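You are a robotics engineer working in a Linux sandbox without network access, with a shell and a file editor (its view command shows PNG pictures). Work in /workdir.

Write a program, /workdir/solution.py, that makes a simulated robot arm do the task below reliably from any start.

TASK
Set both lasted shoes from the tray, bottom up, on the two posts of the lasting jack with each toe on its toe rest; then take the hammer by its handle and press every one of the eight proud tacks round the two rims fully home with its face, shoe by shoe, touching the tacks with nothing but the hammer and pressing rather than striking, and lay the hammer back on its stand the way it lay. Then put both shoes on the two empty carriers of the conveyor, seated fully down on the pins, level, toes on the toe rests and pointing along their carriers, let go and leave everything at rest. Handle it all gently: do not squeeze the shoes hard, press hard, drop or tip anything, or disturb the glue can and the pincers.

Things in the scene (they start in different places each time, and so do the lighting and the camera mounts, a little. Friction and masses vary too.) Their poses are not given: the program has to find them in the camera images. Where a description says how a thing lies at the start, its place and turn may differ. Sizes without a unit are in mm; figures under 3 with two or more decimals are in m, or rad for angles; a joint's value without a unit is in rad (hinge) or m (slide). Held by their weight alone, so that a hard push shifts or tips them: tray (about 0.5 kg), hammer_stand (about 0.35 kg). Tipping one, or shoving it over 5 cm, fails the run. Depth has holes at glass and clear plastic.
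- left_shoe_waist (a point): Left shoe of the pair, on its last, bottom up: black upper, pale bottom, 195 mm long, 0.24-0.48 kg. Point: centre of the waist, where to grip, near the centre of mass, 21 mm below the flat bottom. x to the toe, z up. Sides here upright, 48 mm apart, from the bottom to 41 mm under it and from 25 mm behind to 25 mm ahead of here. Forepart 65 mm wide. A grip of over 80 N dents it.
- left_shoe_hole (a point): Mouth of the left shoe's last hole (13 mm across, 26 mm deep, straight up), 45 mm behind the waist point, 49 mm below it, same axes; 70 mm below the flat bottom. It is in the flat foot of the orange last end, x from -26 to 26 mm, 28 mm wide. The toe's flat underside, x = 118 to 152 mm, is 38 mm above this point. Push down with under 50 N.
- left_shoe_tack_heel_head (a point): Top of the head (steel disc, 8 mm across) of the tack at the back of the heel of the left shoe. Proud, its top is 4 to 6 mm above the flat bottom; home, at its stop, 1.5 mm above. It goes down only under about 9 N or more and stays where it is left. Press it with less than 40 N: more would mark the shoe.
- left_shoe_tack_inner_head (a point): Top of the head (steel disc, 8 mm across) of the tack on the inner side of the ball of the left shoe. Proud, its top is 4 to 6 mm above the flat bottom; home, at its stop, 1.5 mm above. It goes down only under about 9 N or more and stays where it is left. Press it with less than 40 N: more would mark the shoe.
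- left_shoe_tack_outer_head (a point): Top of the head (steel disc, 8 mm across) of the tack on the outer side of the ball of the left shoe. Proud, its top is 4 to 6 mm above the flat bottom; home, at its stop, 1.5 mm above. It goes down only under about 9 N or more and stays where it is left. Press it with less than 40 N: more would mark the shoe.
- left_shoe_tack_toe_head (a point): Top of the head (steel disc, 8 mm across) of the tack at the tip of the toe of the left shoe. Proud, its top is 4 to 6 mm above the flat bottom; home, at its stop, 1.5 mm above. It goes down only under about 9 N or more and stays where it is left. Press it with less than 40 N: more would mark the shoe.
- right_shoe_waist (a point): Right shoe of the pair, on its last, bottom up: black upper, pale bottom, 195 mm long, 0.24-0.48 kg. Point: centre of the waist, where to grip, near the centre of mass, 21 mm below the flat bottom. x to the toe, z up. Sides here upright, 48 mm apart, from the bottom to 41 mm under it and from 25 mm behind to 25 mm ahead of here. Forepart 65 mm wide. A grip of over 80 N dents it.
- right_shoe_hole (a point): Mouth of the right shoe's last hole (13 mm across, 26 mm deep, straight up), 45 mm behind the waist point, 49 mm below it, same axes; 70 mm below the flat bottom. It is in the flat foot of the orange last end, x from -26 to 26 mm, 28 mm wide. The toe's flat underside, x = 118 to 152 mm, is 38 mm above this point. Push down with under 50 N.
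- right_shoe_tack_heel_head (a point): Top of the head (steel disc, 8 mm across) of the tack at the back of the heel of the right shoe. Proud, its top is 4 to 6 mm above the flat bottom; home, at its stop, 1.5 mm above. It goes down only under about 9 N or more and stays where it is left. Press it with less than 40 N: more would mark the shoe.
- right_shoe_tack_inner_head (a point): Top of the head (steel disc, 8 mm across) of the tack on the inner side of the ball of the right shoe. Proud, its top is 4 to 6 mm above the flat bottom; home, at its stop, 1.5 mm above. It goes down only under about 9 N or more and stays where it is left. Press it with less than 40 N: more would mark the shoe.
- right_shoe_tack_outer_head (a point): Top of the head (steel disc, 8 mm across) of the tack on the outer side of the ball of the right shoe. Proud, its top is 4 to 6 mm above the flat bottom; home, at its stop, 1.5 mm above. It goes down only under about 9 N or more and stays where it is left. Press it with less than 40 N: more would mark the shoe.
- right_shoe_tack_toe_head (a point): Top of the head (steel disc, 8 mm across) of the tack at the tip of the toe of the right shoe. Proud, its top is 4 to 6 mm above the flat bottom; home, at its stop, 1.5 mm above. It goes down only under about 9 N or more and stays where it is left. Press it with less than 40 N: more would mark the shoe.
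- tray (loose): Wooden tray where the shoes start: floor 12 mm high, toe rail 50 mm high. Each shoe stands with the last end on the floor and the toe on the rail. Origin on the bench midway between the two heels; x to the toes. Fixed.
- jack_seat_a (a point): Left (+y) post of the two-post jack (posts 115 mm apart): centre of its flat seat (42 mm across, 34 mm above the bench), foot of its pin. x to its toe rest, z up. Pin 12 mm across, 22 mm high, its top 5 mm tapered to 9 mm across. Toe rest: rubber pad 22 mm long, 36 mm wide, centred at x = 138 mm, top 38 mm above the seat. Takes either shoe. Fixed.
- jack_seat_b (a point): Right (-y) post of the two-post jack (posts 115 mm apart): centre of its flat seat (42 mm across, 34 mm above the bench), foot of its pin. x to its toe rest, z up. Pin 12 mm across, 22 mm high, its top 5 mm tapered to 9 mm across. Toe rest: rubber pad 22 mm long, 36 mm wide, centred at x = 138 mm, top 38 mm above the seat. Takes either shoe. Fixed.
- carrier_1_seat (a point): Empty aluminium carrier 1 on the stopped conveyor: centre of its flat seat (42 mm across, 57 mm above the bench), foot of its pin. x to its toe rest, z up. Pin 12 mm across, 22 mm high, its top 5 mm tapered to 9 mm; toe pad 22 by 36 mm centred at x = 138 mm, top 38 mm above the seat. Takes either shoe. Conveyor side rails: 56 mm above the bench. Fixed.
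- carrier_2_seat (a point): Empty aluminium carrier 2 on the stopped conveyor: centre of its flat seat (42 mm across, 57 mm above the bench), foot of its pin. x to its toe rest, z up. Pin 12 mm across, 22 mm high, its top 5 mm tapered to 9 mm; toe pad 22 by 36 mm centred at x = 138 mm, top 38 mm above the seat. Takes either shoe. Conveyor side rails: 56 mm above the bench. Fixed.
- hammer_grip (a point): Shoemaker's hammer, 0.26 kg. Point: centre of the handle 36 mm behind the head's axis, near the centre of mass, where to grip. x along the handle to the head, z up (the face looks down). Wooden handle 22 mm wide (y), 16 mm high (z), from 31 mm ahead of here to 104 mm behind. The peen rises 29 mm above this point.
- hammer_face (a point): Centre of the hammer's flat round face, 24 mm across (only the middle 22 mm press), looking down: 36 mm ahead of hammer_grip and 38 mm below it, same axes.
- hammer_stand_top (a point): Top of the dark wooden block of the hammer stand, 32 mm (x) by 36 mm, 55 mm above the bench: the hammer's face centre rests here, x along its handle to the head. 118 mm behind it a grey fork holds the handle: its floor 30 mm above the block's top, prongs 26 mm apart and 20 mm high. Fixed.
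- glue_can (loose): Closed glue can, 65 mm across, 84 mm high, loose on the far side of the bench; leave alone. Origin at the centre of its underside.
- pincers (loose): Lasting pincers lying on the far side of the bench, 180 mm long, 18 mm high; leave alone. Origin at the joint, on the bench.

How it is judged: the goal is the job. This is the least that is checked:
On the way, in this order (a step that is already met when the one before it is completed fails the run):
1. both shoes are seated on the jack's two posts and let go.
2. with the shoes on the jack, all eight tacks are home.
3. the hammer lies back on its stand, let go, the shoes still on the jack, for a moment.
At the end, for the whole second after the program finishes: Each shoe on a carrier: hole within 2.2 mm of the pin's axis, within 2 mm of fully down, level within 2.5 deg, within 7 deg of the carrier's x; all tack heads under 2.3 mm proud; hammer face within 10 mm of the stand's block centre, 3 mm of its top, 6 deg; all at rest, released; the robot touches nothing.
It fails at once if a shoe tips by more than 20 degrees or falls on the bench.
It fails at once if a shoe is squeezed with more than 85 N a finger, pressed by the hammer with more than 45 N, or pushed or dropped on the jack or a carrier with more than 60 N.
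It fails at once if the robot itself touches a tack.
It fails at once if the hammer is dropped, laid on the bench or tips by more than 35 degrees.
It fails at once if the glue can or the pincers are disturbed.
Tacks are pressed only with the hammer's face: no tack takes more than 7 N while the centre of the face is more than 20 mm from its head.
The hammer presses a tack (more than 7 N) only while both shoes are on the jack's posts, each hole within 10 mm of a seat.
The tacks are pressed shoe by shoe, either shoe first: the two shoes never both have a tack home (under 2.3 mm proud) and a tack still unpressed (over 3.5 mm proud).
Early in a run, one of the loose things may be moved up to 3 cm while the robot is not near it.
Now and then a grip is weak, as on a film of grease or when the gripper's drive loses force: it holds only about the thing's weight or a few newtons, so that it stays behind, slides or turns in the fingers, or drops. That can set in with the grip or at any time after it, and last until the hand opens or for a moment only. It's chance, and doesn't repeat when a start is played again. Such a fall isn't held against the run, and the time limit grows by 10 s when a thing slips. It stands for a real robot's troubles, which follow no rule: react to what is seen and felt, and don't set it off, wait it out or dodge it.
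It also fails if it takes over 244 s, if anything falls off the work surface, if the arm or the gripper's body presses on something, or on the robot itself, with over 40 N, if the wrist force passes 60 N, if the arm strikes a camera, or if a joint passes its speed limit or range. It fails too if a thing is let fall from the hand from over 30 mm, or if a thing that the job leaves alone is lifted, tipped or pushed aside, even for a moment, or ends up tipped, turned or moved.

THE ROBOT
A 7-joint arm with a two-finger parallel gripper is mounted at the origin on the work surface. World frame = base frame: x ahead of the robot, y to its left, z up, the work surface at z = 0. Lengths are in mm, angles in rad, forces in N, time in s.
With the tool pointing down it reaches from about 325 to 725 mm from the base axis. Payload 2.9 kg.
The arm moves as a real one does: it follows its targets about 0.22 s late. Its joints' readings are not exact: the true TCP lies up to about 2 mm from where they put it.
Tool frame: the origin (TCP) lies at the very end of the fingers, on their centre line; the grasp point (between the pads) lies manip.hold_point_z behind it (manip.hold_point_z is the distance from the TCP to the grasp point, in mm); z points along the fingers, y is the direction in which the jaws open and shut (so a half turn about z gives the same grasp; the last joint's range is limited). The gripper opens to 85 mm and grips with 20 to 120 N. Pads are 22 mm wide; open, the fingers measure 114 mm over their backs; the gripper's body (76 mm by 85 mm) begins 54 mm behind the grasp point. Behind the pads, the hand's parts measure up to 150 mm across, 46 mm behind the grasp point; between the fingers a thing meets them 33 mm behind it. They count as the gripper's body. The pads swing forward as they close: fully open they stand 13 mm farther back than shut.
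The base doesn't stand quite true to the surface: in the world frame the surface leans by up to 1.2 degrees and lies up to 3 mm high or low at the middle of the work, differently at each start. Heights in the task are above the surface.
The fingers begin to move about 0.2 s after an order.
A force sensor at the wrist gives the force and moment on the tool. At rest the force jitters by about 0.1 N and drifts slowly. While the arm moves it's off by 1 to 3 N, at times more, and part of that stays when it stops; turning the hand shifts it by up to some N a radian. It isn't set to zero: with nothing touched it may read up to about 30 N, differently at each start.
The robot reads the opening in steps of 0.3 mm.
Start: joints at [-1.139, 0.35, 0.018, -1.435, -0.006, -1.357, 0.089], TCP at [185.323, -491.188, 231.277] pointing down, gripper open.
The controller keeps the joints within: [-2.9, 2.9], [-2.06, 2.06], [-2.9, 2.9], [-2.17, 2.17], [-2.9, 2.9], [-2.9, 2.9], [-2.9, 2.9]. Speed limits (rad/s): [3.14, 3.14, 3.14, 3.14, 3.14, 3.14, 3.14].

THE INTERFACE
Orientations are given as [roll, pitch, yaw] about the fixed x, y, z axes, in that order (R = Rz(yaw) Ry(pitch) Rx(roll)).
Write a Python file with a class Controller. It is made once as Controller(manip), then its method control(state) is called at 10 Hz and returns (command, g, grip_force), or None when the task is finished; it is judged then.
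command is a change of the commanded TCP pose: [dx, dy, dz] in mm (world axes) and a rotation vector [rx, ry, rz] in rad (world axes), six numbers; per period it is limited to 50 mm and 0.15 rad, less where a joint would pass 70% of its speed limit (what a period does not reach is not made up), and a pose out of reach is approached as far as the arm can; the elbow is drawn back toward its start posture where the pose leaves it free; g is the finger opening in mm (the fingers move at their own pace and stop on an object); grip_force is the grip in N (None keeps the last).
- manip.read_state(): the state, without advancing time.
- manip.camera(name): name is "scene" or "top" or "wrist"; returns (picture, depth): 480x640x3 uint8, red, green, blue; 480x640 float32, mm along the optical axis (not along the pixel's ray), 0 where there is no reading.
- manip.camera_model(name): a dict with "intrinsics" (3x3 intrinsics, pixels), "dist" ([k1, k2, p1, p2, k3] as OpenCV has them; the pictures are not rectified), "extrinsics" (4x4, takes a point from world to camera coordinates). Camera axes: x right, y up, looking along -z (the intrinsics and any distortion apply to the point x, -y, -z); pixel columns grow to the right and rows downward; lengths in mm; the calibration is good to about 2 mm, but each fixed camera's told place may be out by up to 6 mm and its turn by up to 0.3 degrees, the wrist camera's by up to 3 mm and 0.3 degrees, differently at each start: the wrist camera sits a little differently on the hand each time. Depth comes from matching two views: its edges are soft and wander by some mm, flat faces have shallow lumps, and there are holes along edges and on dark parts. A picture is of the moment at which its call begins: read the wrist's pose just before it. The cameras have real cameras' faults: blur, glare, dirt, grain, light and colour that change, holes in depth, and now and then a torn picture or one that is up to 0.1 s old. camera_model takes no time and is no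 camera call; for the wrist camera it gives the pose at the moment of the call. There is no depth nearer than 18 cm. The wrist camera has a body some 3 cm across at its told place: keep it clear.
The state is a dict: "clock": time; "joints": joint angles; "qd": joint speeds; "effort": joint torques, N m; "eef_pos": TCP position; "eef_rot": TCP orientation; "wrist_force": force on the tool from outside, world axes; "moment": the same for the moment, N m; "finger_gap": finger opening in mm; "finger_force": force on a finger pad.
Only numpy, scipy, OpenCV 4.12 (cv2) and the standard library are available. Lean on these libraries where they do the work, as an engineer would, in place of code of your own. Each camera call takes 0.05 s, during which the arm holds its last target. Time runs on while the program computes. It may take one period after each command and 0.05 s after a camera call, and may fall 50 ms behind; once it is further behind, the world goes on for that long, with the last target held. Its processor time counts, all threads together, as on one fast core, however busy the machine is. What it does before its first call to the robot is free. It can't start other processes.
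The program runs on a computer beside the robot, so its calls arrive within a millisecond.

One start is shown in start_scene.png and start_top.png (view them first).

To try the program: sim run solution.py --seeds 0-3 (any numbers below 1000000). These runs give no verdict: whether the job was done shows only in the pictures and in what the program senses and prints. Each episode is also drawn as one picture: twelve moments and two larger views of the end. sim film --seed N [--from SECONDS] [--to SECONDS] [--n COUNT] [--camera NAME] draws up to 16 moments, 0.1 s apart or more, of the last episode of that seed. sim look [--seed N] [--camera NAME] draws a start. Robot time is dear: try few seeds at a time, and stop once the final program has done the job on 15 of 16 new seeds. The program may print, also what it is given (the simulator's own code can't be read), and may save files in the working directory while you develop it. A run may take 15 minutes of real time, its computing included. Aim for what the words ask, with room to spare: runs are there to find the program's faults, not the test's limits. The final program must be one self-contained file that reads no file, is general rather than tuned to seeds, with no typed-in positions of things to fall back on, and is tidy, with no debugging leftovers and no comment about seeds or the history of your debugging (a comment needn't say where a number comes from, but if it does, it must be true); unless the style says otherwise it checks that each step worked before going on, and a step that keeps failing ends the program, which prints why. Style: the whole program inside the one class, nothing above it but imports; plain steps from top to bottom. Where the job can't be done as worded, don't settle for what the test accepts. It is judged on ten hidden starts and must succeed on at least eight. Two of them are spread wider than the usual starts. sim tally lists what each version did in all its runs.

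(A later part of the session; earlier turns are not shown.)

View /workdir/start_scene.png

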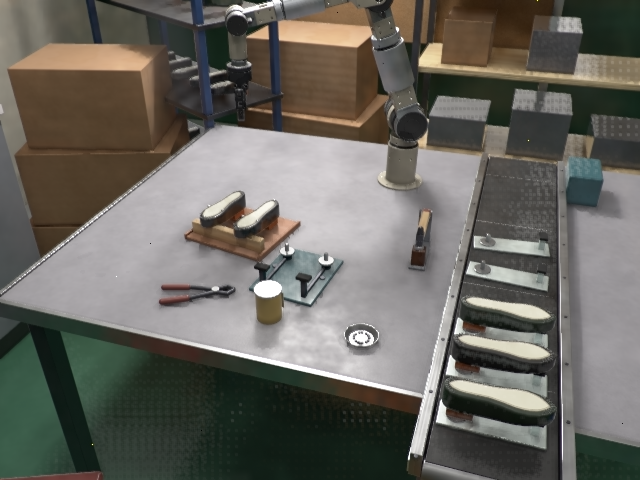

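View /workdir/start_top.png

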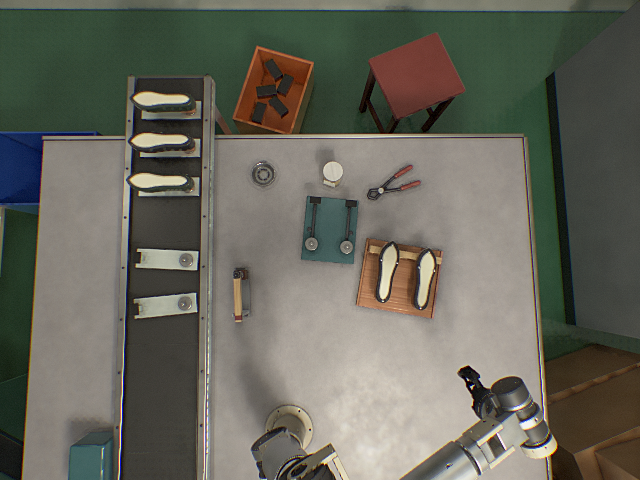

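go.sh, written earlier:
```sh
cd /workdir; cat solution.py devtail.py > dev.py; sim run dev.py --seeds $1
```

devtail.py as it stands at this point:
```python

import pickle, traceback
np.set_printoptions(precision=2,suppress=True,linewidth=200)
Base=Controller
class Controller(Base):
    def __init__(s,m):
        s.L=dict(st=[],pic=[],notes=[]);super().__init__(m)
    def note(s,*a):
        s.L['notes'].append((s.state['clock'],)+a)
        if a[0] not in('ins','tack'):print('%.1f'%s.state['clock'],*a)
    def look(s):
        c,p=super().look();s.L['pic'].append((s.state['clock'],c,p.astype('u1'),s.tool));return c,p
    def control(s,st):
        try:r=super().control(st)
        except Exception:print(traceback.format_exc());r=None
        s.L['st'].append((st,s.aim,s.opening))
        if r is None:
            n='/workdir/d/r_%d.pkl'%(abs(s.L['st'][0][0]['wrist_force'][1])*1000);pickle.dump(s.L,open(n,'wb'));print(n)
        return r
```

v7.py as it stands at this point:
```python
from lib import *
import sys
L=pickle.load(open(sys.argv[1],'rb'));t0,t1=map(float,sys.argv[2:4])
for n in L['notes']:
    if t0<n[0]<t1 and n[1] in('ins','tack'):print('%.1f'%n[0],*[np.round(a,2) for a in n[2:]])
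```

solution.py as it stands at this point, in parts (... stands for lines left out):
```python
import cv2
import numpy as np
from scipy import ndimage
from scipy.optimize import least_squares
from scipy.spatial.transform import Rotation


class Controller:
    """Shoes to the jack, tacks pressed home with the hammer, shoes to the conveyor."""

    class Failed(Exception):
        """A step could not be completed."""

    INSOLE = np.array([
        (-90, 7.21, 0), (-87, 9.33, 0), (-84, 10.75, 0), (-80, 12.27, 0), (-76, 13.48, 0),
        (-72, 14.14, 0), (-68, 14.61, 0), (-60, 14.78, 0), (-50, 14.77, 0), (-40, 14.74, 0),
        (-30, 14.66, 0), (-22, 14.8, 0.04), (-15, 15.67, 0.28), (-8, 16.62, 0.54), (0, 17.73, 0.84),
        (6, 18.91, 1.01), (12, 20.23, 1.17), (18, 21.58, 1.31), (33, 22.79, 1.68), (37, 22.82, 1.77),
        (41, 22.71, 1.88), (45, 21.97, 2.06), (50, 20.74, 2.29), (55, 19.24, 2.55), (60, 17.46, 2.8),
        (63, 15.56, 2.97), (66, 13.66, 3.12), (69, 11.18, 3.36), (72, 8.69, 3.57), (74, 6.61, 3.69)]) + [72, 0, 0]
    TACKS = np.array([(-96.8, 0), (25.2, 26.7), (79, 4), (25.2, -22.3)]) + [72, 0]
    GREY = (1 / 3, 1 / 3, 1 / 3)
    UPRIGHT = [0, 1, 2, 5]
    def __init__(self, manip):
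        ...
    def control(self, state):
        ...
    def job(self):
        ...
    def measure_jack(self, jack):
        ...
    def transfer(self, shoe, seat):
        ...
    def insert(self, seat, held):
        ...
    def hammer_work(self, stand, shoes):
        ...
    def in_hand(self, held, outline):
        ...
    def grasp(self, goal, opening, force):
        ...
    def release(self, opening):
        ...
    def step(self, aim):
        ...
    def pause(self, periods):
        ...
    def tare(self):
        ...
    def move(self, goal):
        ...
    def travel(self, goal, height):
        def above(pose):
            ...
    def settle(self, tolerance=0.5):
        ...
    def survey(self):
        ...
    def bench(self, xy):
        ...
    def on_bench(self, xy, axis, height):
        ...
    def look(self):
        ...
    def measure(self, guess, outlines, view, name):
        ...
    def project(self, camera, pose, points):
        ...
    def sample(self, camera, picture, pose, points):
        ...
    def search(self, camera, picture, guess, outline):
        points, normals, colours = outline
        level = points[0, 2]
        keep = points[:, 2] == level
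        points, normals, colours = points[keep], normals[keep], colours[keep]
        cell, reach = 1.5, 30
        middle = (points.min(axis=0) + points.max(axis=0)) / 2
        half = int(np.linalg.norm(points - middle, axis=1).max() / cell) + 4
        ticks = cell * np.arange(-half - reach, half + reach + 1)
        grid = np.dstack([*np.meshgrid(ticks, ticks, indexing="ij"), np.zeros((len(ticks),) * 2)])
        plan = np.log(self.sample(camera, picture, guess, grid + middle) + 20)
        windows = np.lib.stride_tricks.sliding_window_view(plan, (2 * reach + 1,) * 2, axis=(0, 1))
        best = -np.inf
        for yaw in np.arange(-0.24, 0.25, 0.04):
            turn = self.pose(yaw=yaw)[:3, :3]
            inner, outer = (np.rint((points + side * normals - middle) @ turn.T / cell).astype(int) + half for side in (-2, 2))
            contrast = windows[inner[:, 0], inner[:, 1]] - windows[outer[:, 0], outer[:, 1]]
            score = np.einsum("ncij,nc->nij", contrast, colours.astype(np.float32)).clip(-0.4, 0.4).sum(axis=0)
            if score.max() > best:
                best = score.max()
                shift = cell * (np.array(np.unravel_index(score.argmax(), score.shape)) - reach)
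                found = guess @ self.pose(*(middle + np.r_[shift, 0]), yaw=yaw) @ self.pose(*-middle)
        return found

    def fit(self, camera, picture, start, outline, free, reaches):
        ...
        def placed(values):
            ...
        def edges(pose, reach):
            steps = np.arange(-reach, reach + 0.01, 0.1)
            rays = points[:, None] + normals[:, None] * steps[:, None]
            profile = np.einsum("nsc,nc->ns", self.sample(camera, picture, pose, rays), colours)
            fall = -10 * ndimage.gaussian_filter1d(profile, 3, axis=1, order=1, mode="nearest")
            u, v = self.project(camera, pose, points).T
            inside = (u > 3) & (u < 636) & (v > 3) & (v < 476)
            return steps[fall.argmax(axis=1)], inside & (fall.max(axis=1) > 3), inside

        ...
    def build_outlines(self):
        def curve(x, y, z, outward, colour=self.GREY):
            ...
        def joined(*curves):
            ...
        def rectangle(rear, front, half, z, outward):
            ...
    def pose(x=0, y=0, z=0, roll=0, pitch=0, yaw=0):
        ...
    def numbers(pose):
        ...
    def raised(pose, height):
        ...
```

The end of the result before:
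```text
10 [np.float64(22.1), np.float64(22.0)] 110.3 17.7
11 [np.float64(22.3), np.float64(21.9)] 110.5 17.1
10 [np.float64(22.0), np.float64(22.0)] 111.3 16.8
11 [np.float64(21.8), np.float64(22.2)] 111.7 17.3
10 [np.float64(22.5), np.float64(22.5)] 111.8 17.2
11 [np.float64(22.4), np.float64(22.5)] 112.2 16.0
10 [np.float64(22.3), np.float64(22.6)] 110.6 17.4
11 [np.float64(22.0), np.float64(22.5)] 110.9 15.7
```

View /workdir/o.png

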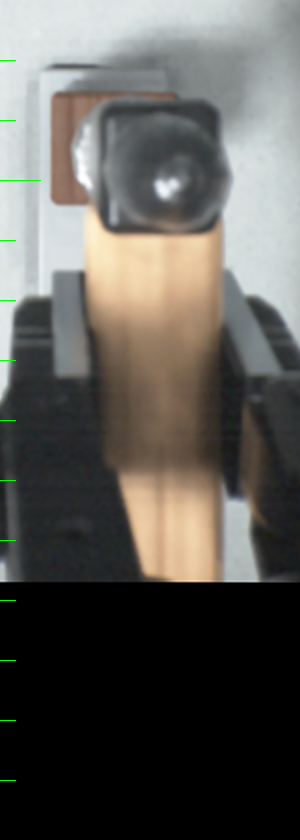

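```bash
cd /workdir; cat > solution.py <<'E'
import cv2
import numpy as np
from scipy import ndimage
from scipy.optimize import least_squares
from scipy.spatial import cKDTree
from scipy.spatial.transform import Rotation


class Controller:
    """Shoes to the jack, tacks pressed home with the hammer, shoes to the conveyor.

    The top camera finds everything roughly; the wrist camera then fits known outlines to the
    edges it sees. Poses are 4x4 matrices in mm. A shoe's frame is at the mouth of its hole, so a
    seated shoe has its seat's pose; the hammer's frame is at the centre of its face. The steps
    are generators that yield one command per control period.
    """

    class Failed(Exception):
        """A step could not be completed."""

    # The pale insole in the shoe's frame: x, half width, sideways bend (mirrored for the other shoe).
    INSOLE = np.array([
        (-19.4, 7.21, 0), (-16.4, 9.33, 0), (-13.4, 10.75, 0), (-9.4, 12.27, 0), (-5.4, 13.48, 0),
        (-1.4, 14.14, 0), (2.6, 14.61, 0), (10.6, 14.78, 0), (20.6, 14.77, 0), (30.6, 14.74, 0),
        (40.6, 14.66, 0), (48.6, 14.8, 0.04), (55.6, 15.67, 0.28), (62.6, 16.62, 0.54),
        (70.6, 17.73, 0.84), (76.6, 18.91, 1.01), (82.6, 20.23, 1.17), (88.6, 21.58, 1.31),
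        (103.6, 22.79, 1.68), (107.6, 22.82, 1.77), (111.6, 22.71, 1.88), (115.6, 21.97, 2.06),
        (120.6, 20.74, 2.29), (125.6, 19.24, 2.55), (130.6, 17.46, 2.8), (133.6, 15.56, 2.97),
        (136.6, 13.66, 3.12), (139.6, 11.18, 3.36), (142.6, 8.69, 3.57), (144.6, 6.61, 3.69)])
    TACKS = [(-26.2, 0), (95.8, 26.7), (149.6, 4), (95.8, -22.3)]  # mirrored like the insole
    TACK_HOME = 71.5

    # Which of x, y, z, roll, pitch, yaw an outline fit may change.
    SLIDING = [0, 1, 5]
    LEVEL = [0, 1, 2, 5]
    BETWEEN_PADS = [0, 2, 4]
    UNROLLED = [0, 1, 2, 4, 5]
    FREE = [0, 1, 2, 3, 4, 5]

    SHOE_FORCE, SHOE_OPENING = 60, 72
    HAMMER_FORCE, HAMMER_OPENING = 120, 50
    ATTEMPTS = 4

    def __init__(self, manip):
        self.manip = manip
        self.opening, self.grip_force = 85, self.SHOE_FORCE
        self.mount = np.eye(4)  # correction of the wrist camera's place on the hand
        self.errors, self.bias = [], np.zeros(6)
        self.down = self.pose(roll=np.pi)
        fingers = self.pose(z=-manip.hold_point_z) @ self.down
        self.shoe_grip = self.pose(45, 0, 49) @ fingers
        # Leaning the hand back from the hammer's head brings the far tacks within reach.
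        self.hammer_grip = self.pose(-34, 0, 38, pitch=-0.26) @ fingers
        self.build_outlines()
        self.steps = self.job()

    def control(self, state):
        self.sense(state)
        try:
            return next(self.steps), self.opening, self.grip_force
        except StopIteration:
            return None
        except self.Failed as reason:
            print("Stopped:", reason)
            return None

    # ------------------------------------------------------------------ the job

    def job(self):
        self.aim = self.tool
        shoes, jack, hammer, carriers = self.survey()
        posts = yield from self.measure_jack(jack)

        on_jack = []
        for shoe, post in zip(shoes, posts):
            on_jack.append((yield from self.transfer(shoe, post, 125)))

        tacks = [shoe @ self.pose(x, side * y, self.TACK_HOME) for shoe, side in on_jack for x, y in self.TACKS]
        yield from self.hammer_home(hammer, tacks)

        seats = []
        for carrier in carriers:
            seats.append((yield from self.measure_carrier(carrier)))
        for (shoe, _), seat in zip(on_jack, seats):
            yield from self.transfer(shoe, seat, 145)
        yield from self.pause(5)

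    # ------------------------------------------------------------------ shoes

    def transfer(self, shoe, seat, clearance):
        """Move a shoe onto a seat; returns its pose there and its side."""
        shoe, side = yield from self.measure_shoe(shoe)
        for _ in range(self.ATTEMPTS):
            held = yield from self.pick_shoe(shoe, side)
            if held is not None:
                hover = seat @ self.pose(z=45) @ np.linalg.inv(held)
                yield from self.travel(hover, clearance + 30)
                yield from self.rest()
                held = self.shoe_in_hand(held, side)
                if held is None:
                    raise self.Failed("the shoe was lost on the way")
                yield from self.insert(seat, held)
                shoe = self.tool @ held
            yield from self.release(self.SHOE_OPENING)
            shoe, side = yield from self.measure_shoe(shoe)
            x, y, z, _, pitch, yaw = self.offset(seat, shoe)
            self.note('seated', self.offset(seat, shoe))
            if np.hypot(x, y) < 2.5 and abs(z) < 3 and abs(pitch) < 2 and abs(yaw) < 4:
                return shoe, side
        raise self.Failed("a shoe could not be seated")

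    def pick_shoe(self, shoe, side):
        """Grip and lift a shoe; returns its pose in the hand, or None if it did not come along."""
        grip = shoe @ self.shoe_grip
        if not (yield from self.grasp(grip, self.SHOE_OPENING, self.SHOE_FORCE, 48)):
            return None
        held = np.linalg.inv(self.tool) @ shoe
        for height in (8, 32):
            yield from self.move(self.raised(grip, height))
            yield from self.pause(3)
            now = self.shoe_in_hand(held, side)
            if now is None or self.has_slipped(held, now):
                yield from self.lower(grip, lambda height: 8, lambda height, push: push[2] > 5 or height < 1)
                return None
        return now

    def shoe_in_hand(self, held, side):
        """The shoe's pose in the hand as the wrist camera sees it, or None if it is not there."""
        for _ in range(2):
            view = self.look()
            for pitch, drop in ((0, 0), (0, 12), (0.2, 0), (-0.2, 0), (0.2, 12), (-0.2, 12), (0.4, 5), (-0.4, 5)):
                start = self.tool @ held @ self.pose(45, 0, 49 - drop, pitch=pitch) @ self.pose(-45, 0, -49)
                shoe, share = self.fit(view, start, self.insoles[side], self.UNROLLED, (6, 4, 2, 1.5))
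                self.note('in hand', self.offset(self.tool @ np.linalg.inv(self.shoe_grip), shoe), share, self.gap, self.state['finger_force'])
                if share > 0.75:
                    return np.linalg.inv(self.tool) @ shoe
        return None

    def insert(self, seat, held):
        """Lower the held shoe over the pin, probing round it if the foot lands on the pin's top."""
        def speed(height):
            return 18 if height > 28 else 8 if height > 15 else 16 if height > 6 else 6

        def stop(height, push):
            return push[2] > (10 if height > 3 else 6) or height < -4

        for x, y in ((0, 0), (0, 0), (2.2, 0), (-2.2, 0), (0, 2.2), (0, -2.2)):
            goal = seat @ self.pose(x, y) @ np.linalg.inv(held)
            yield from self.move(self.along(goal, seat, 42))
            height, _ = yield from self.lower(goal, speed, stop, guided_below=20)
            if height < 3:
                return
            yield from self.move(self.along(goal, seat, 42))
            yield from self.pause(4)
            held = self.shoe_in_hand(held, self.side)
        raise self.Failed("a shoe does not go on its pin")

    # ------------------------------------------------------------------ tacks

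    def hammer_home(self, guess, tacks):
        """Press the tacks in turn; a hammer that slips is laid on its stand and gripped afresh."""
        stand = hammer = yield from self.measure_hammer(guess)
        for _ in range(self.ATTEMPTS + 1):
            if (yield from self.grasp(hammer @ self.hammer_grip, self.HAMMER_OPENING, self.HAMMER_FORCE, 22)):
                held = gripped = np.linalg.inv(self.tool) @ hammer
                outline = self.learn(self.look(), hammer, self.hammer_neck)
                for height in (8, 30):
                    yield from self.move(self.raised(hammer, height) @ np.linalg.inv(held))
                    yield from self.pause(3)
                    held = self.hammer_in_hand(held, outline)
                    if self.has_slipped(gripped, held):
                        break
                while tacks and not self.has_slipped(gripped, held):
                    hover = tacks[0] @ self.pose(z=14) @ np.linalg.inv(held)
                    near = np.linalg.norm(hover[:3, 3] - self.aim[:3, 3]) < 190 and abs(hover[2, 3] - self.aim[2, 3]) < 6
                    yield from (self.move(hover) if near else self.travel(hover, 155))
                    yield from self.pause(2)
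                    held = self.hammer_in_hand(held, outline)
                    if self.has_slipped(gripped, held):
                        break
                    home = yield from self.press(tacks[0], held)
                    held = self.hammer_in_hand(held, outline)
                    if not home or self.has_slipped(gripped, held):
                        break
                    tacks = tacks[1:]
                yield from self.lay_hammer(stand, held, outline)
            yield from self.release(self.HAMMER_OPENING)
            hammer = yield from self.measure_hammer(stand)
            x, y, _, _, _, yaw = self.offset(stand, hammer)
            self.note('hammer back', self.offset(stand, hammer))
            if not tacks and np.hypot(x, y) < 6 and abs(yaw) < 4:
                return
        raise self.Failed("the tacks could not be pressed and the hammer laid back")

    def press(self, tack, held):
        """Press a tack until it stops; it is home if it then bears the load at the right level."""
        def stop(height, push):
            gives_way = height < -4 or (height < -1.5 and push[2] < 4)
            return push[2] > (19 if height < 1.2 else 26) or gives_way

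        goal = tack @ np.linalg.inv(held)
        height, push = yield from self.lower(goal, lambda height: 12 if height > 5 else 5, stop)
        yield from self.move(self.raised(goal, 14))
        return push[2] > 19 and height < 2.5

    def hammer_in_hand(self, held, outline):
        """The hammer's pose in the hand as the wrist camera sees it."""
        for _ in range(2):
            view = self.look()
            hammer, share = self.fit(view, self.tool @ held, outline, self.BETWEEN_PADS, (4, 2, 1.5))
            self.note('hammer in hand', self.offset(self.tool @ np.linalg.inv(self.hammer_grip), hammer), share, self.gap, self.state['finger_force'])
            if share > 0.5 and self.gap > 15:
                return np.linalg.inv(self.tool) @ hammer
        raise self.Failed("the hammer was lost")

    def lay_hammer(self, stand, held, outline):
        if np.linalg.norm(self.offset(stand, self.tool @ held)[:2]) > 20:
            yield from self.travel(stand @ self.pose(z=35) @ np.linalg.inv(held), 155)
            yield from self.rest()
            held = self.hammer_in_hand(held, outline)
            yield from self.move(stand @ self.pose(z=33) @ np.linalg.inv(held))
        yield from self.lower(stand @ np.linalg.inv(held), lambda height: 15 if height > 6 else 5,
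                              lambda height, push: push[2] > 4 or height < -4)

    def has_slipped(self, before, after):
        """Whether a thing has moved between the pads, given two of its poses in the hand."""
        change = self.offset(np.eye(4), after @ np.linalg.inv(before))
        return np.linalg.norm(change[:3]) > 4 or abs(change[4]) > 4

    # ------------------------------------------------------------------ hand and arm

    def sense(self, state):
        self.state = state
        self.tool = self.pose(*state["eef_pos"], *state["eef_rot"])
        self.force = np.array(state["wrist_force"])
        self.gap = state["finger_gap"]

    def grasp(self, goal, opening, force, width):
        """Come down on a thing and close; returns whether the fingers stopped at its width."""
        self.opening, self.grip_force = opening, force
        yield from self.move(self.raised(goal, 40))
        height, _ = yield from self.lower(goal, lambda height: 50 if height > 6 else 15,
                                          lambda height, push: push[2] > 10 or height < 4)
        if height > 4:
            return False
        yield from self.move(self.raised(self.aim, goal[2, 3] - self.aim[2, 3]))
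        self.opening = 0
        yield from self.pause(5)
        for _ in range(10):
            gap = self.gap
            yield from self.pause(2)
            if abs(gap - self.gap) < 0.2:
                break
        return abs(self.gap - width) < 4

    def release(self, opening):
        self.opening = opening
        for _ in range(20):
            yield from self.pause(1)
            if self.gap > opening - 6:
                yield from self.move(self.raised(self.aim, 50))
                return
        raise self.Failed("the fingers do not open")

    def lower(self, goal, speed, stop, guided_below=-np.inf):
        """Go down the bench's normal through `goal` until stop(height above it, force felt).

        The joints stick when they reverse, so the hand keeps moving and is steered onto the line
        by its readings; below `guided_below` it yields to sideways forces instead.
        """
        up = self.pose(roll=self.plane[1], pitch=-self.plane[0])[:3, 2]
        unloaded = []
        for period in range(200):
            error = self.tool[:3, 3] - goal[:3, 3]
            height = error @ up
            if period < 4:
                unloaded.append(self.force)
            push = self.force - np.median(unloaded, axis=0)
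            self.note('low', error - height * up, height, push, (self.aim[:3, 3] - goal[:3, 3]) @ up)
            if stop(height, push):
                if push[2] > 3:
                    yield self.step(self.raised(self.aim, min(push[2] / 8, 3)))
                return height, push
            aim = self.aim.copy()
            aim[:3, 3] -= up * speed((aim[:3, 3] - goal[:3, 3]) @ up) / 10
            if height < guided_below:
                aim[:2, 3] += np.clip(0.04 * (push[:2] - push[:2].clip(-1.5, 1.5)), -0.3, 0.3)
            elif period > 3 and push[2] < 3:
                aside = (error - height * up)[:2]
                aim[:2, 3] -= np.clip(0.2 * (aside - aside.clip(-0.4, 0.4)), -0.4, 0.4)
            yield self.step(aim)
        raise self.Failed("the hand does not get down")

    def travel(self, goal, height):
        """Up to `height` above the bench, across, and down to the goal."""
        def above(pose):
            return self.raised(pose, max(0, self.bench(pose[:2, 3]) + height - pose[2, 3]))

        yield from self.move(above(self.aim))
        yield from self.move(above(goal))
        yield from self.move(goal)

    def move(self, goal):
        start = self.aim
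        shift, turn = np.split(self.difference(goal, start), 2)
        length, angle = np.linalg.norm(shift), np.linalg.norm(turn)
        seconds = max(length / 220, np.sqrt(length / 140), angle / 0.85, np.sqrt(angle / 0.6))
        for t in np.linspace(0, 1, int(10 * seconds) + 2)[1:]:
            t = t * t * (3 - 2 * t)
            aim = np.eye(4)
            aim[:3, :3] = Rotation.from_rotvec(t * turn).as_matrix() @ start[:3, :3]
            aim[:3, 3] = start[:3, 3] + t * shift
            yield self.step(aim)

    def rest(self):
        """Let the arm catch up, and cancel any lasting offset between commands and readings."""
        yield from self.pause(7)
        error = self.difference(self.aim, self.tool)
        if np.linalg.norm(error[:3]) > 8:
            self.errors = []
        self.errors.append(self.bias + error)
        self.note('rest', error * [1, 1, 1, 1000, 1000, 1000])
        before, self.bias = self.bias, np.median(self.errors, axis=0)
        yield self.bias - before

    def step(self, aim):
        command = self.difference(aim, self.aim)
        self.aim = aim
        return command

    def pause(self, periods):
        for _ in range(periods):
            yield np.zeros(6)

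    # ------------------------------------------------------------------ top camera

    def survey(self):
        """Rough poses of the shoes (left first), jack, hammer and carriers (far one first)."""
        for _ in range(self.ATTEMPTS):
            xy, height, blobs = self.scan()
            tree = cKDTree(xy, balanced_tree=False)
            angles = np.radians(np.arange(0, 360, 2))
            ahead = np.c_[np.cos(angles), np.sin(angles)]
            left = ahead[:, ::-1] * [-1, 1]

            def level(points):
                return height[tree.query(points, k=4)[1]].mean(axis=-1)

            shoes, hammers, jacks, carriers = [], [], [], []
            for points, heights in blobs:
                top = np.percentile(heights, 80)
                points, heights = points[heights > top - 12], heights[heights > top - 12]
                centre = points.mean(axis=0)
                axes = np.linalg.svd(points - centre, full_matrices=False)[2]
                along, across = axes @ (points - centre).T
                if 165 < np.ptp(along) < 215 and 76 < top < 92:  # the forepart is the wider end
                    axis = axes[0] * np.sign(along @ abs(across))
                    shoes.append(self.on_bench(centre - 67 * axis, axis, 12))
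                elif 125 < np.ptp(along) < 175 and 94 < top < 112:  # the peen is the highest point
                    axis = axes[0] * np.sign(along[heights.argmax()])
                    hammers.append(self.on_bench(centre + 62 * axis, axis, 55))
                elif np.ptp(along) < 50 and 86 < top < 104:  # a carrier's toe pad: look for its pin
                    pins = centre - 138 * ahead
                    around = [level(pins + 20 * ahead[i]) for i in range(0, 180, 30)]
                    peak = np.max([level(centre - reach * ahead) for reach in (134, 138, 142)], axis=0)
                    misfit = abs(peak - 73) + np.mean(abs(np.array(around) - 55), axis=0)
                    best = misfit.argmin()
                    carriers.append((misfit[best], self.on_bench(pins[best], ahead[best], 57)))
                elif np.ptp(along) < 50 and top < 82:  # a toe pad of the jack: look for the rest of it
                    for side in (57.5, -57.5):
                        middle = centre - 138 * ahead - side * left
                        parts = ((138, -side, 72), (0, 57.5, 47), (0, -57.5, 47), (-14, 57.5, 34), (-14, -57.5, 34), (70, 0, 10))
                        misfit = np.mean([abs(level(middle + x * ahead + y * left) - z) for x, y, z in parts], axis=0)
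                        best = misfit.argmin()
                        jacks.append((misfit[best], self.on_bench(middle[best], ahead[best], 34)))
            self.note('survey', len(shoes), len(hammers), np.sort([j[0] for j in jacks])[:4], np.sort([j[0] for j in carriers]))
            jacks, carriers = ([pose for misfit, pose in sorted(found, key=lambda item: item[0]) if misfit < 15]
                               for found in (jacks, carriers))
            if len(shoes) == 2 and len(hammers) == 1 and jacks and len(carriers) >= 2:
                return (sorted(shoes, key=lambda shoe: -shoe[1, 3]), jacks[0], hammers[0],
                        sorted(carriers[:2], key=lambda carrier: -carrier[0, 3]))
        raise self.Failed("the top camera does not show both shoes, the jack, the hammer and two carriers")

    def scan(self):
        """Fit the bench's plane; returns the points seen, their heights over it, and the tall blobs."""
        depth = np.median([self.manip.camera("top")[1] for _ in range(3)], axis=0)
        points = self.cloud(self.manip.camera_model("top"), depth, 1)
        radius = np.hypot(points[..., 0], points[..., 1])
        usable = (depth > 0) & (radius > 200) & (radius < 950) & (points[..., 0] > 0)
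        low = points[usable & (abs(points[..., 2]) < 25)][::7]
        terms = np.c_[low[:, :2], np.ones(len(low))]
        flat = np.ones(len(low), bool)
        for band in (8, 5, 4, 4):
            self.plane = np.linalg.lstsq(terms[flat], low[flat, 2], rcond=None)[0]
            flat = abs(terms @ self.plane - low[:, 2]) < band
        xy = points[..., :2]
        height = points[..., 2] - self.bench(xy)
        labels, _ = ndimage.label(usable & (height > 63) & (height < 150))
        blobs = [(xy[box][labels[box] == label], height[box][labels[box] == label])
                 for label, box in enumerate(ndimage.find_objects(labels), 1)]
        return xy[usable], height[usable], [blob for blob in blobs if len(blob[1]) >= 12]

    def cloud(self, camera, depth, stride):
        """World points of every `stride`-th pixel of a depth image."""
        pixels = np.mgrid[:480:stride, :640:stride][::-1].transpose(1, 2, 0).astype(np.float32)
        rays = cv2.undistortPoints(pixels.reshape(-1, 1, 2), camera["intrinsics"], camera["dist"]).reshape(pixels.shape)
        local = np.dstack([rays * [1, -1], -np.ones(rays.shape[:2])]) * depth[::stride, ::stride, None]
        to_world = np.linalg.inv(camera["extrinsics"])
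        return local @ to_world[:3, :3].T + to_world[:3, 3]

    def bench(self, xy):
        return xy @ self.plane[:2] + self.plane[2]

    def on_bench(self, xy, axis, height):
        lean = self.pose(*xy, self.bench(xy) + height, self.plane[1], -self.plane[0])
        return lean @ self.pose(yaw=np.arctan2(axis[1], axis[0]))

    # ------------------------------------------------------------------ wrist camera

    def measure_jack(self, jack):
        """The jack's two seats. Seeing it with the hand turned two ways shows how the camera sits."""
        seen, axes = [], []
        for turn in (-1.3, 0):
            jack, _ = yield from self.measure("the jack", jack, self.pose(z=110, yaw=turn), {0: self.jack}, self.LEVEL)
            seen.append(jack[:2, 3].copy())
            axes.append(self.tool[:2, :2])
        shift = np.linalg.solve(axes[0] - axes[1], seen[1] - seen[0])
        self.note('mount', shift)
        if np.linalg.norm(shift) > 9:
            raise self.Failed("the two views of the jack disagree")
        self.mount = self.pose(*shift)
        jack[:2, 3] += axes[1] @ shift
        self.plane[2] += jack[2, 3] - 34 - self.bench(jack[:2, 3])
        return jack @ self.pose(y=57.5), jack @ self.pose(y=-57.5)

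    def measure_shoe(self, guess):
        shoe, side = yield from self.measure("a shoe", guess, self.pose(57, 0, 125), self.insoles, self.UNROLLED)
        self.side = side
        return shoe, side

    def measure_carrier(self, guess):
        return (yield from self.measure("a carrier", guess, self.pose(35, 0, 95), {0: self.carrier}, self.LEVEL))[0]

    def measure_hammer(self, guess):
        return (yield from self.measure("the hammer", guess, self.pose(-55, 0, 100), {0: self.hammer}, self.SLIDING, 55))[0]

    def measure(self, name, guess, viewpoint, outlines, free, height=None):
        """Look at a thing from close by; returns its pose and the key of the outline that fits best.

        A thing whose outline does not show its height is put `height` above the bench seen round it.
        """
        for attempt in range(self.ATTEMPTS):
            guess = self.on_bench(guess[:2, 3], guess[:2, 0], guess[2, 3] - self.bench(guess[:2, 3]))
            goal = guess @ self.pose(-6 * attempt, 6 * attempt * (-1) ** attempt) @ viewpoint @ self.down
            far = np.linalg.norm(goal[:2, 3] - self.aim[:2, 3]) > 50
            yield from (self.travel(goal, 150) if far else self.move(goal))
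            yield from self.rest()
            view = self.look()
            if height is not None:
                points = self.cloud(view[0], view[2], 6).reshape(-1, 3)
                rise = points[:, 2] - self.bench(points[:, :2])
                guess[2, 3] = self.bench(guess[:2, 3]) + np.median(rise[abs(rise) < 9]) + height
            start = self.search(view, guess, next(iter(outlines.values())))
            fits = {key: self.fit(view, start, outline, free, (5, 3, 1.5)) for key, outline in outlines.items()}
            key = max(fits, key=lambda key: fits[key][1])
            found, share = fits[key]
            self.note(name, self.offset(guess, found), np.array([f[1] for f in fits.values()]))
            if share > 0.6:
                if np.linalg.norm(found[:2, 3] - guess[:2, 3]) < 20:
                    return found, key
                guess = found
        raise self.Failed(f"cannot find {name}")

    def look(self):
        """A wrist view: camera model, smoothed picture and depth."""
        self.sense(self.manip.read_state())
        camera = dict(self.manip.camera_model("wrist"))
        picture, depth = self.manip.camera("wrist")
        camera["extrinsics"] = camera["extrinsics"] @ self.tool @ np.linalg.inv(self.tool @ self.mount)
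        return camera, cv2.GaussianBlur(cv2.medianBlur(picture, 3).astype(np.float32), (0, 0), 0.7), depth

    def search(self, view, guess, outline):
        """Slide and turn an outline over the picture; returns the pose with the most contrast."""
        main = outline[0][:, 2] == outline[0][0, 2]
        points, normals, colours = (part[main] for part in outline)
        cell, reach = 1.5, 30
        middle = (points.min(axis=0) + points.max(axis=0)) / 2
        half = int(np.linalg.norm(points - middle, axis=1).max() / cell) + 4
        ticks = cell * np.arange(-half - reach, half + reach + 1)
        grid = np.dstack([*np.meshgrid(ticks, ticks, indexing="ij"), np.zeros((len(ticks),) * 2)])
        plan = np.log(self.sample(view, guess, grid + middle) + 20)
        windows = np.lib.stride_tricks.sliding_window_view(plan, (2 * reach + 1,) * 2, axis=(0, 1))
        best = -np.inf
        for yaw in np.arange(-0.32, 0.33, 0.04):
            turn = self.pose(yaw=yaw)[:3, :3]
            inner, outer = (np.rint((points + step * normals - middle) @ turn.T / cell).astype(int) + half for step in (-2, 2))
            contrast = windows[inner[:, 0], inner[:, 1]] - windows[outer[:, 0], outer[:, 1]]
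            score = np.einsum("ncij,nc->nij", contrast, colours.astype(np.float32)).clip(-0.4, 0.4).sum(axis=0)
            if score.max() > best:
                best = score.max()
                x, y = cell * (np.array(np.unravel_index(score.argmax(), score.shape)) - reach)
                found = guess @ self.pose(*(middle + [x, y, 0]), yaw=yaw) @ self.pose(*-middle)
        return found

    def fit(self, view, start, outline, free, reaches):
        """Pull an outline onto the nearest edges; returns the pose and the share of it that matches."""
        points, normals, _ = outline

        def placed(values):
            numbers = np.zeros(6)
            numbers[free] = values
            return start @ self.pose(*(numbers * [1, 1, 1, 0.01, 0.01, 0.01]))

        values = np.zeros(len(free))
        for reach in reaches:
            pose = placed(values)
            offsets, clear, _ = self.edges(view, pose, outline, reach)
            if clear.sum() < 12:
                return pose, 0.0
            seen = (points + normals * offsets[:, None])[clear]
            target = self.project(view, pose, seen)
            across = self.project(view, pose, seen + normals[clear]) - target
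            along = self.project(view, pose, seen + np.cross(normals[clear], [0, 0, 1])) - target
            gauge = along[:, ::-1] * [1, -1]  # turns a pixel offset into mm across the edge
            gauge /= abs((gauge * across).sum(axis=1, keepdims=True))
            values = least_squares(
                lambda v: ((self.project(view, placed(v), points[clear]) - target) * gauge).sum(axis=1),
                values, loss="cauchy", f_scale=reach / 6, xtol=1e-3, ftol=1e-3, max_nfev=15).x
        offsets, clear, in_picture = self.edges(view, placed(values), outline, 1.5)
        return placed(values), (clear & (abs(offsets) < 0.55)).sum() / max(in_picture.sum(), 20)

    def learn(self, view, pose, outline):
        """The outline moved onto the edges that a thing of known pose shows in this view."""
        points, normals, colours = outline
        offsets, clear, _ = self.edges(view, pose, outline, 3)
        return (points + normals * offsets[:, None])[clear], normals[clear], colours[clear]

    def edges(self, view, pose, outline, reach):
        """Per outline point: distance to the strongest edge, whether that is clear, whether in view."""
        points, normals, colours = outline
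        steps = np.arange(-reach, reach + 0.01, 0.1)
        rays = points[:, None] + normals[:, None] * steps[:, None]
        profile = np.einsum("nsc,nc->ns", self.sample(view, pose, rays), colours)
        fall = -10 * ndimage.gaussian_filter1d(profile, 3, axis=1, order=1, mode="nearest")
        u, v = self.project(view, pose, points).T
        in_picture = (u > 3) & (u < 636) & (v > 3) & (v < 476)
        return steps[fall.argmax(axis=1)], in_picture & (fall.max(axis=1) > 3), in_picture

    def sample(self, view, pose, points):
        pixels = self.project(view, pose, points).astype(np.float32)
        return cv2.remap(view[1], pixels, None, cv2.INTER_LINEAR, borderMode=cv2.BORDER_REPLICATE)

    def project(self, view, pose, points):
        camera = view[0]
        to_camera = camera["extrinsics"] @ pose
        local = (points.reshape(-1, 3) @ to_camera[:3, :3].T + to_camera[:3, 3]) * [1, -1, -1]
        pixels, _ = cv2.projectPoints(local, np.zeros(3), np.zeros(3), camera["intrinsics"], camera["dist"])
        return pixels.reshape(*points.shape[:-1], 2)

    def build_outlines(self):
        """An outline is points, their normals, and the colour mix that falls along each normal."""
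        grey, red, green, wood = (1 / 3, 1 / 3, 1 / 3), (1, 0, 0), (0, 1, 0), (1, 0, -1)

        def curve(x, y, z, to_left, colour=grey):
            x, y, z = np.broadcast_arrays(x, y, z)
            normals = to_left * np.c_[-np.gradient(y), np.gradient(x), np.zeros(len(x))]
            return np.c_[x, y, z], normals / np.linalg.norm(normals, axis=1)[:, None], np.tile(colour, (len(x), 1))

        def joined(*curves):
            return tuple(np.vstack(part) for part in zip(*curves))

        def rectangle(rear, front, half, z, outward):
            x, y = np.arange(rear + 4, front - 3, 7), np.linspace(4 - half, half - 4, 12)
            return joined(curve(x, half, z, outward), curve(x, -half, z, -outward),
                          curve(rear, y, z, outward), curve(front, y, z, -outward))

        x, half, bend = self.INSOLE.T
        self.insoles = {side: joined(curve(x, side * bend + half, 70, 1), curve(x, side * bend - half, 70, -1))
                        for side in (1, -1)}
        angle = np.linspace(0, 2 * np.pi, 36, endpoint=False)
        self.jack = joined(*(curve(21 * np.cos(angle), y + 21 * np.sin(angle), 0, -1, red) for y in (57.5, -57.5)))
        self.carrier = joined(rectangle(-34.1, 158.1, 29.6, -4, 1), rectangle(127.1, 148.9, 17.8, 38, -1))
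        x, y = np.arange(-105, -15, 5.0), np.linspace(-7, 7, 8)
        head = curve(-11.5, y, 46, -1, red)
        self.hammer = joined(curve(x, 11.1, 46, 1, wood), curve(x, -11.1, 46, -1, wood), head, curve(-122.8, y, 46, 1, green))
        self.hammer_neck = joined(curve(np.arange(-64, -13, 2.0), -11.1, 46, -1, wood), head)

    # ------------------------------------------------------------------ poses

    @staticmethod
    def pose(x=0, y=0, z=0, roll=0, pitch=0, yaw=0):
        matrix = np.eye(4)
        matrix[:3, :3] = Rotation.from_euler("xyz", [roll, pitch, yaw]).as_matrix()
        matrix[:3, 3] = x, y, z
        return matrix

    @staticmethod
    def offset(frame, pose):
        """A pose as seen from a frame: x, y, z in mm and roll, pitch, yaw in degrees."""
        local = np.linalg.inv(frame) @ pose
        return np.r_[local[:3, 3], Rotation.from_matrix(local[:3, :3]).as_euler("xyz", degrees=True)]

    @staticmethod
    def difference(goal, start):
        """The shift and the rotation vector, in world axes, that lead from one pose to another."""
        return np.r_[goal[:3, 3] - start[:3, 3], Rotation.from_matrix(goal[:3, :3] @ start[:3, :3].T).as_rotvec()]

    @staticmethod
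    def raised(pose, height):
        pose = pose.copy()
        pose[2, 3] += height
        return pose

    @staticmethod
    def along(pose, frame, height):
        pose = pose.copy()
        pose[:3, 3] += height * frame[:3, 2]
        return pose
E
sed -i "s/not in('ins','tack')/not in('low','rest')/; s/c,p=super().look();/c,p,d=super().look();/; s/return c,p$/return c,p,d/" devtail.py
cat >> devtail.py <<'E'
    def lower(s,*a,**k):
        i=len(s.L['notes']);r=yield from super().lower(*a,**k)
        N=[n for n in s.L['notes'][i:] if n[1]=='low'];h=np.array([n[3] for n in N]);F=np.array([n[4] for n in N]);e=np.array([n[2][:2] for n in N])
        j=np.argmin(abs(h-22)) if k else np.argmax(F[:,2]>3)
        print('%.1f'%s.state['clock'],'   low h=%.1f'%r[0],r[1],'at',h[j].round(1),'err',e[j],'maxF',abs(F).max(0),len(N));return r
E
sed -i "s/n\[1\] in('ins','tack')/n[1] in('low','rest')/" v7.py
sh go.sh 1
```

```text
seed 1: ran (175.23 s, 0.08 s of it while the program computed)
  peaks (forces smoothed over 0.04 s; joint_speed as a share of its limit): {'wrist_N': 19.76, 'joint_speed': 0.38}
  printed:
    0.0 survey 2 1 [ 1.25  1.32 12.45 12.72] [2.63 2.67]
    4.3 the jack [  3.23 -10.78   2.9    0.     0.     0.98] [1.]
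    6.8 the jack [-1.76 -1.17  0.8   0.    0.   -0.08] [0.96]
    6.8 mount [1.63 0.54]
    9.6 a shoe [-2.67 -8.47  5.13  0.    0.03 -1.46] [1.   0.63]
    11.5    low h=2.6 [-0.21  0.2  -0.06] at 52.0 err [2.67 5.28] maxF [1.11 1.3  0.86] 12
    12.9 in hand [ 0.13  0.06 -0.57  0.05 -0.12  0.17] 0.975 47.328 63.98670673370361
    13.7 in hand [ 0.19  0.06 -0.58  0.05 -0.17  0.18] 0.975 47.328 63.94393801689148
    17.5 in hand [ 1.03 -0.38 -2.04  0.05 -1.01  0.36] 1.0 47.328 63.86501669883728
    20.0    low h=19.8 [-0.37 -0.51 11.76] at 22.1 err [-0.71 -0.13] maxF [ 0.55  0.95 11.76] 23
    20.9 in hand [ 0.82 -0.34 -1.74  0.05 -0.84  0.33] 0.975 47.328 63.95364761352539
    23.4    low h=20.0 [-0.58  1.47 13.37] at 22.1 err [-0.53  0.05] maxF [ 0.58  1.47 13.37] 23
    24.3 in hand [ 0.86 -0.29 -1.68  0.05 -0.84  0.31] 0.975 47.328 63.9442241191864
    28.8    low h=0.1 [-2.34 -1.3   8.44] at 22.1 err [-0.63  0.03] maxF [4.88 1.3  8.44] 43
    31.2 a shoe [-0.54  0.62  0.13  0.    0.02 -0.25] [1.   0.55]
    31.2 seated [ 2.26  0.23 -0.24  0.    0.02 -0.2 ]
    34.4 a shoe [ -5.46 -11.43   5.67   0.     0.03   1.22] [0.57 1.  ]
    36.2    low h=2.6 [ 0.19  0.24 -0.  ] at 51.6 err [2.93 5.87] maxF [0.8  1.16 0.59] 12
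    37.6 in hand [-0.26  0.19 -0.71  0.1  -0.16  0.01] 0.975 47.328 63.31145882606506
    38.5 in hand [-0.16  0.17 -0.8   0.1  -0.25  0.02] 0.975 47.328 63.27020287513733
    42.2 in hand [-0.96 -0.15 -4.01  0.1   0.55  0.15] 1.0 47.056 68.11393618583679
    44.7    low h=20.6 [-1.16  1.54 12.17] at 22.1 err [-0.03  0.28] maxF [ 1.16  1.54 12.17] 22
    45.6 in hand [-0.98 -0.1  -3.94  0.1   0.58  0.14] 1.0 47.056 68.27031254768372
    47.8    low h=20.9 [-1.29  0.41 10.31] at 22.0 err [-0.57  0.32] maxF [ 1.29  0.5  10.31] 21
    48.7 in hand [-1.1  -0.11 -3.71  0.1   0.73  0.11] 1.0 47.056 68.27667474746704
    53.3    low h=-0.0 [-0.64 -0.12  7.1 ] at 22.1 err [-0.67  0.21] maxF [3.24 0.78 7.1 ] 43
    55.7 a shoe [-0.54  0.5   0.63  0.    0.11 -0.14] [0.6 1. ]
    55.7 seated [ 1.68  0.19  0.24  0.    0.11 -0.25]
    58.1 the hammer [ 3.12 -5.94  0.    0.    0.    1.44] [0.83]
    60.0    low h=2.7 [-0.1  -0.39  0.13] at 46.3 err [-7.18  2.93] maxF [0.86 0.9  0.82] 12
    61.4 hammer in hand [ 1.34  0.52  0.39 -0.01 -0.42  0.1 ] 1.0 19.855999999999998 119.06890869140625
    62.2 hammer in hand [ 1.48  0.52  0.37 -0.01 -0.61  0.1 ] 1.0 19.855999999999998 119.05552268028259
    64.4 hammer in hand [ 1.92  0.52  0.69 -0.01 -1.08  0.1 ] 1.0 19.855999999999998 118.96790385246277
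    67.8    low h=-0.8 [-0.59 -0.15 20.07] at 4.7 err [0.84 0.41] maxF [ 3.33  0.63 20.07] 33
    68.2 hammer in hand [ 1.68  0.52  0.67 -0.01 -0.82  0.1 ] 1.0 19.855999999999998 119.52901482582092
    69.4 hammer in hand [ 1.01  0.52 -0.23 -0.01 -0.1   0.1 ] 1.0 19.855999999999998 119.131600856781
    72.9    low h=-2.2 [-2.74  1.35 19.89] at 3.2 err [ 0.01 -0.17] maxF [ 2.74  1.44 19.89] 34
    73.3 hammer in hand [ 1.13  0.52 -0.2  -0.01 -0.38  0.1 ] 1.0 19.855999999999998 119.79539394378662
    74.2 hammer in hand [-1.56  0.52 -1.46 -0.01  2.91  0.09] 1.0 19.855999999999998 119.07137274742126
    78.0    low h=-0.6 [ 0.23  0.03 19.54] at 3.6 err [-0.19 -1.  ] maxF [ 2.22  0.67 19.54] 37
    78.4 hammer in hand [ 0.12  0.52 -0.39 -0.01  0.89  0.09] 1.0 19.855999999999998 119.62261319160461
    79.3 hammer in hand [ 0.69  0.52  0.04 -0.01  0.29  0.09] 1.0 19.855999999999998 118.97871136665344
    83.0    low h=-1.9 [-3.11 -0.39 19.77] at 3.3 err [0.65 0.18] maxF [ 3.51  0.69 19.77] 36
    83.4 hammer in hand [ 1.07  0.52  0.34 -0.01 -0.18  0.1 ] 1.0 19.855999999999998 119.74644541740417
    84.7 hammer in hand [ 0.63  0.52 -0.38 -0.01  0.34  0.09] 1.0 19.855999999999998 119.18733716011047
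    87.6    low h=-0.9 [-4.09  0.34 19.29] at 2.8 err [ 0.52 -0.09] maxF [ 4.09  0.47 19.29] 28
    88.0 hammer in hand [ 0.55  0.52 -0.64 -0.01  0.37  0.09] 1.0 19.855999999999998 119.32528138160706
    89.2 hammer in hand [ 1.63  0.52  0.37 -0.01 -0.8   0.1 ] 1.0 19.855999999999998 119.09727573394775
    92.9    low h=-2.4 [-3.14  0.11 19.62] at 3.8 err [ 0.22 -1.01] maxF [ 3.55  0.76 19.62] 36
    93.3 hammer in hand [ 1.45  0.52  0.37 -0.01 -0.71  0.1 ] 1.0 19.855999999999998 119.84694957733154
    94.2 hammer in hand [ 0.87  0.52 -0.13 -0.01  0.11  0.09] 1.0 19.855999999999998 119.14422869682312
    97.7    low h=-0.1 [-0.22 -0.62 19.24] at 4.1 err [ 0.08 -0.75] maxF [ 3.59  0.62 19.24] 34
    98.1 hammer in hand [-0.34  0.52 -0.63 -0.01  1.36  0.09] 1.0 19.855999999999998 119.91032481193542
    99.0 hammer in hand [ 1.5   0.52 -0.05 -0.01 -0.74  0.1 ] 1.0 19.855999999999998 119.01338696479797
    102.5    low h=-2.5 [-2.71  1.72 19.31] at 2.8 err [ 0.75 -0.04] maxF [ 2.94  1.74 19.31] 34
    102.9 hammer in hand [-0.47  0.52 -1.04 -0.01  1.58  0.09] 1.0 19.855999999999998 119.2240834236145
    106.0 hammer in hand [ 1.89  0.52  0.79 -0.01 -1.01  0.1 ] 1.0 19.855999999999998 118.95423889160156
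    109.8    low h=0.4 [-0.86 -0.5   5.88] at 0.6 err [ 0.09 -0.05] maxF [0.86 0.66 5.88] 34
    112.3 the hammer [ 0.01  0.55 -0.    0.    0.   -0.04] [0.85]
    112.3 hammer back [ 0.01  0.55 -0.08  0.    0.   -0.04]
    115.3 a carrier [-11.33  -4.18   1.43   0.     0.    -0.17] [0.9]
    117.5 a carrier [-10.98  -3.53   1.41  -0.     0.    -0.09] [0.94]
    120.6 a shoe [ 0.14 -0.12 -0.12  0.    0.02 -0.  ] [1.   0.65]
    122.5    low h=2.5 [-0.06 -0.72 -0.29] at 56.3 err [2.95 0.35] maxF [0.65 0.89 0.6 ] 12
    123.9 in hand [ 2.02 -0.16 -0.88  0.11 -1.1   0.16] 0.975 47.328 64.3791925907135
    124.7 in hand [ 1.9  -0.17 -0.85  0.11 -1.01  0.18] 0.975 47.328 64.33026909828186
    129.0 in hand [ 1.35  0.32  0.37  0.12 -0.31 -0.01] 0.975 47.328 64.37495827674866
    131.3    low h=22.2 [-1.06  0.7  12.89] at 22.2 err [0.35 0.2 ] maxF [ 1.06  0.7  12.89] 21
    132.1 in hand [ 1.28  0.25  0.47  0.12 -0.26  0.02] 0.975 47.328 64.44219589233398
    134.3    low h=22.4 [-1.53  0.47 10.54] at 22.4 err [-0.11  0.17] maxF [ 1.53  0.59 10.54] 20
    135.1 in hand [ 1.48  0.26  0.1   0.12 -0.47  0.01] 0.975 47.328 64.44700956344604
    139.6    low h=0.7 [-1.18  1.31  9.25] at 22.2 err [ 0.46 -0.79] maxF [2.99 3.58 9.25] 43
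    142.0 a shoe [-0.13 -0.23  0.09  0.    0.18  0.13] [1.   0.63]
    142.0 seated [ 2.37 -0.54  1.08  0.    0.18  0.08]
    145.1 a shoe [ 0.53 -0.58 -0.12  0.   -0.04  0.21] [0.62 1.  ]
    146.9    low h=2.5 [-0.08  0.69  0.56] at 55.9 err [2.81 0.18] maxF [1.07 0.87 0.56] 12
    148.3 in hand [-7.36  6.85 20.96  0.12 10.64 -3.45] 0.8648648648648649 47.328 63.61858248710632
    149.7    low h=-0.2 [-6.49  0.33  1.6 ] at 4.9 err [-1.26  0.16] maxF [6.59 0.36 2.02] 14
    152.1 a shoe [0.52 0.43 0.16 0.   0.08 0.04] [0.7 1. ]
    152.1 seated [-337.83  -34.07  -20.38    0.      0.08  -93.02]
    153.9    low h=2.5 [ 0.04 -0.75  0.12] at 55.0 err [ 3.12 -0.95] maxF [0.42 0.94 0.48] 12
    155.3 in hand [ 1.66 -0.33 -1.48  0.02 -0.93  0.17] 1.0 47.328 63.350547552108765
    156.2 in hand [ 1.59 -0.3  -1.44  0.02 -0.83  0.18] 1.0 47.328 63.304656744003296
    160.4 in hand [ 1.16  0.04 -0.69  0.02 -0.35  0.04] 0.975 47.328 63.4450900554657
    162.8    low h=21.9 [ 0.1   1.33 13.31] at 22.0 err [-0.03 -0.2 ] maxF [ 0.44  1.33 13.31] 21
    163.6 in hand [ 1.13  0.07 -0.63  0.02 -0.31  0.02] 0.975 47.328 63.59179615974426
    165.7    low h=22.1 [-1.54 -0.35 10.27] at 22.1 err [-0.18 -0.28] maxF [ 1.54  0.5  10.27] 20
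    166.5 in hand [ 1.08  0.09 -0.51  0.02 -0.23  0.01] 0.975 47.328 63.574122190475464
    171.0    low h=0.5 [1.3  3.2  7.18] at 22.1 err [-0.51 -0.43] maxF [3.85 4.11 7.18] 42
    173.4 a shoe [-0.46 -0.08  0.5   0.    0.31  0.05] [0.55 1.  ]
    173.4 seated [ 2.23 -0.36  0.82  0.    0.31  0.06]
    /workdir/d/r_13252.pkl
seed 1 drawn, picture: /workdir/pics/film_12_1.png
1 run
```

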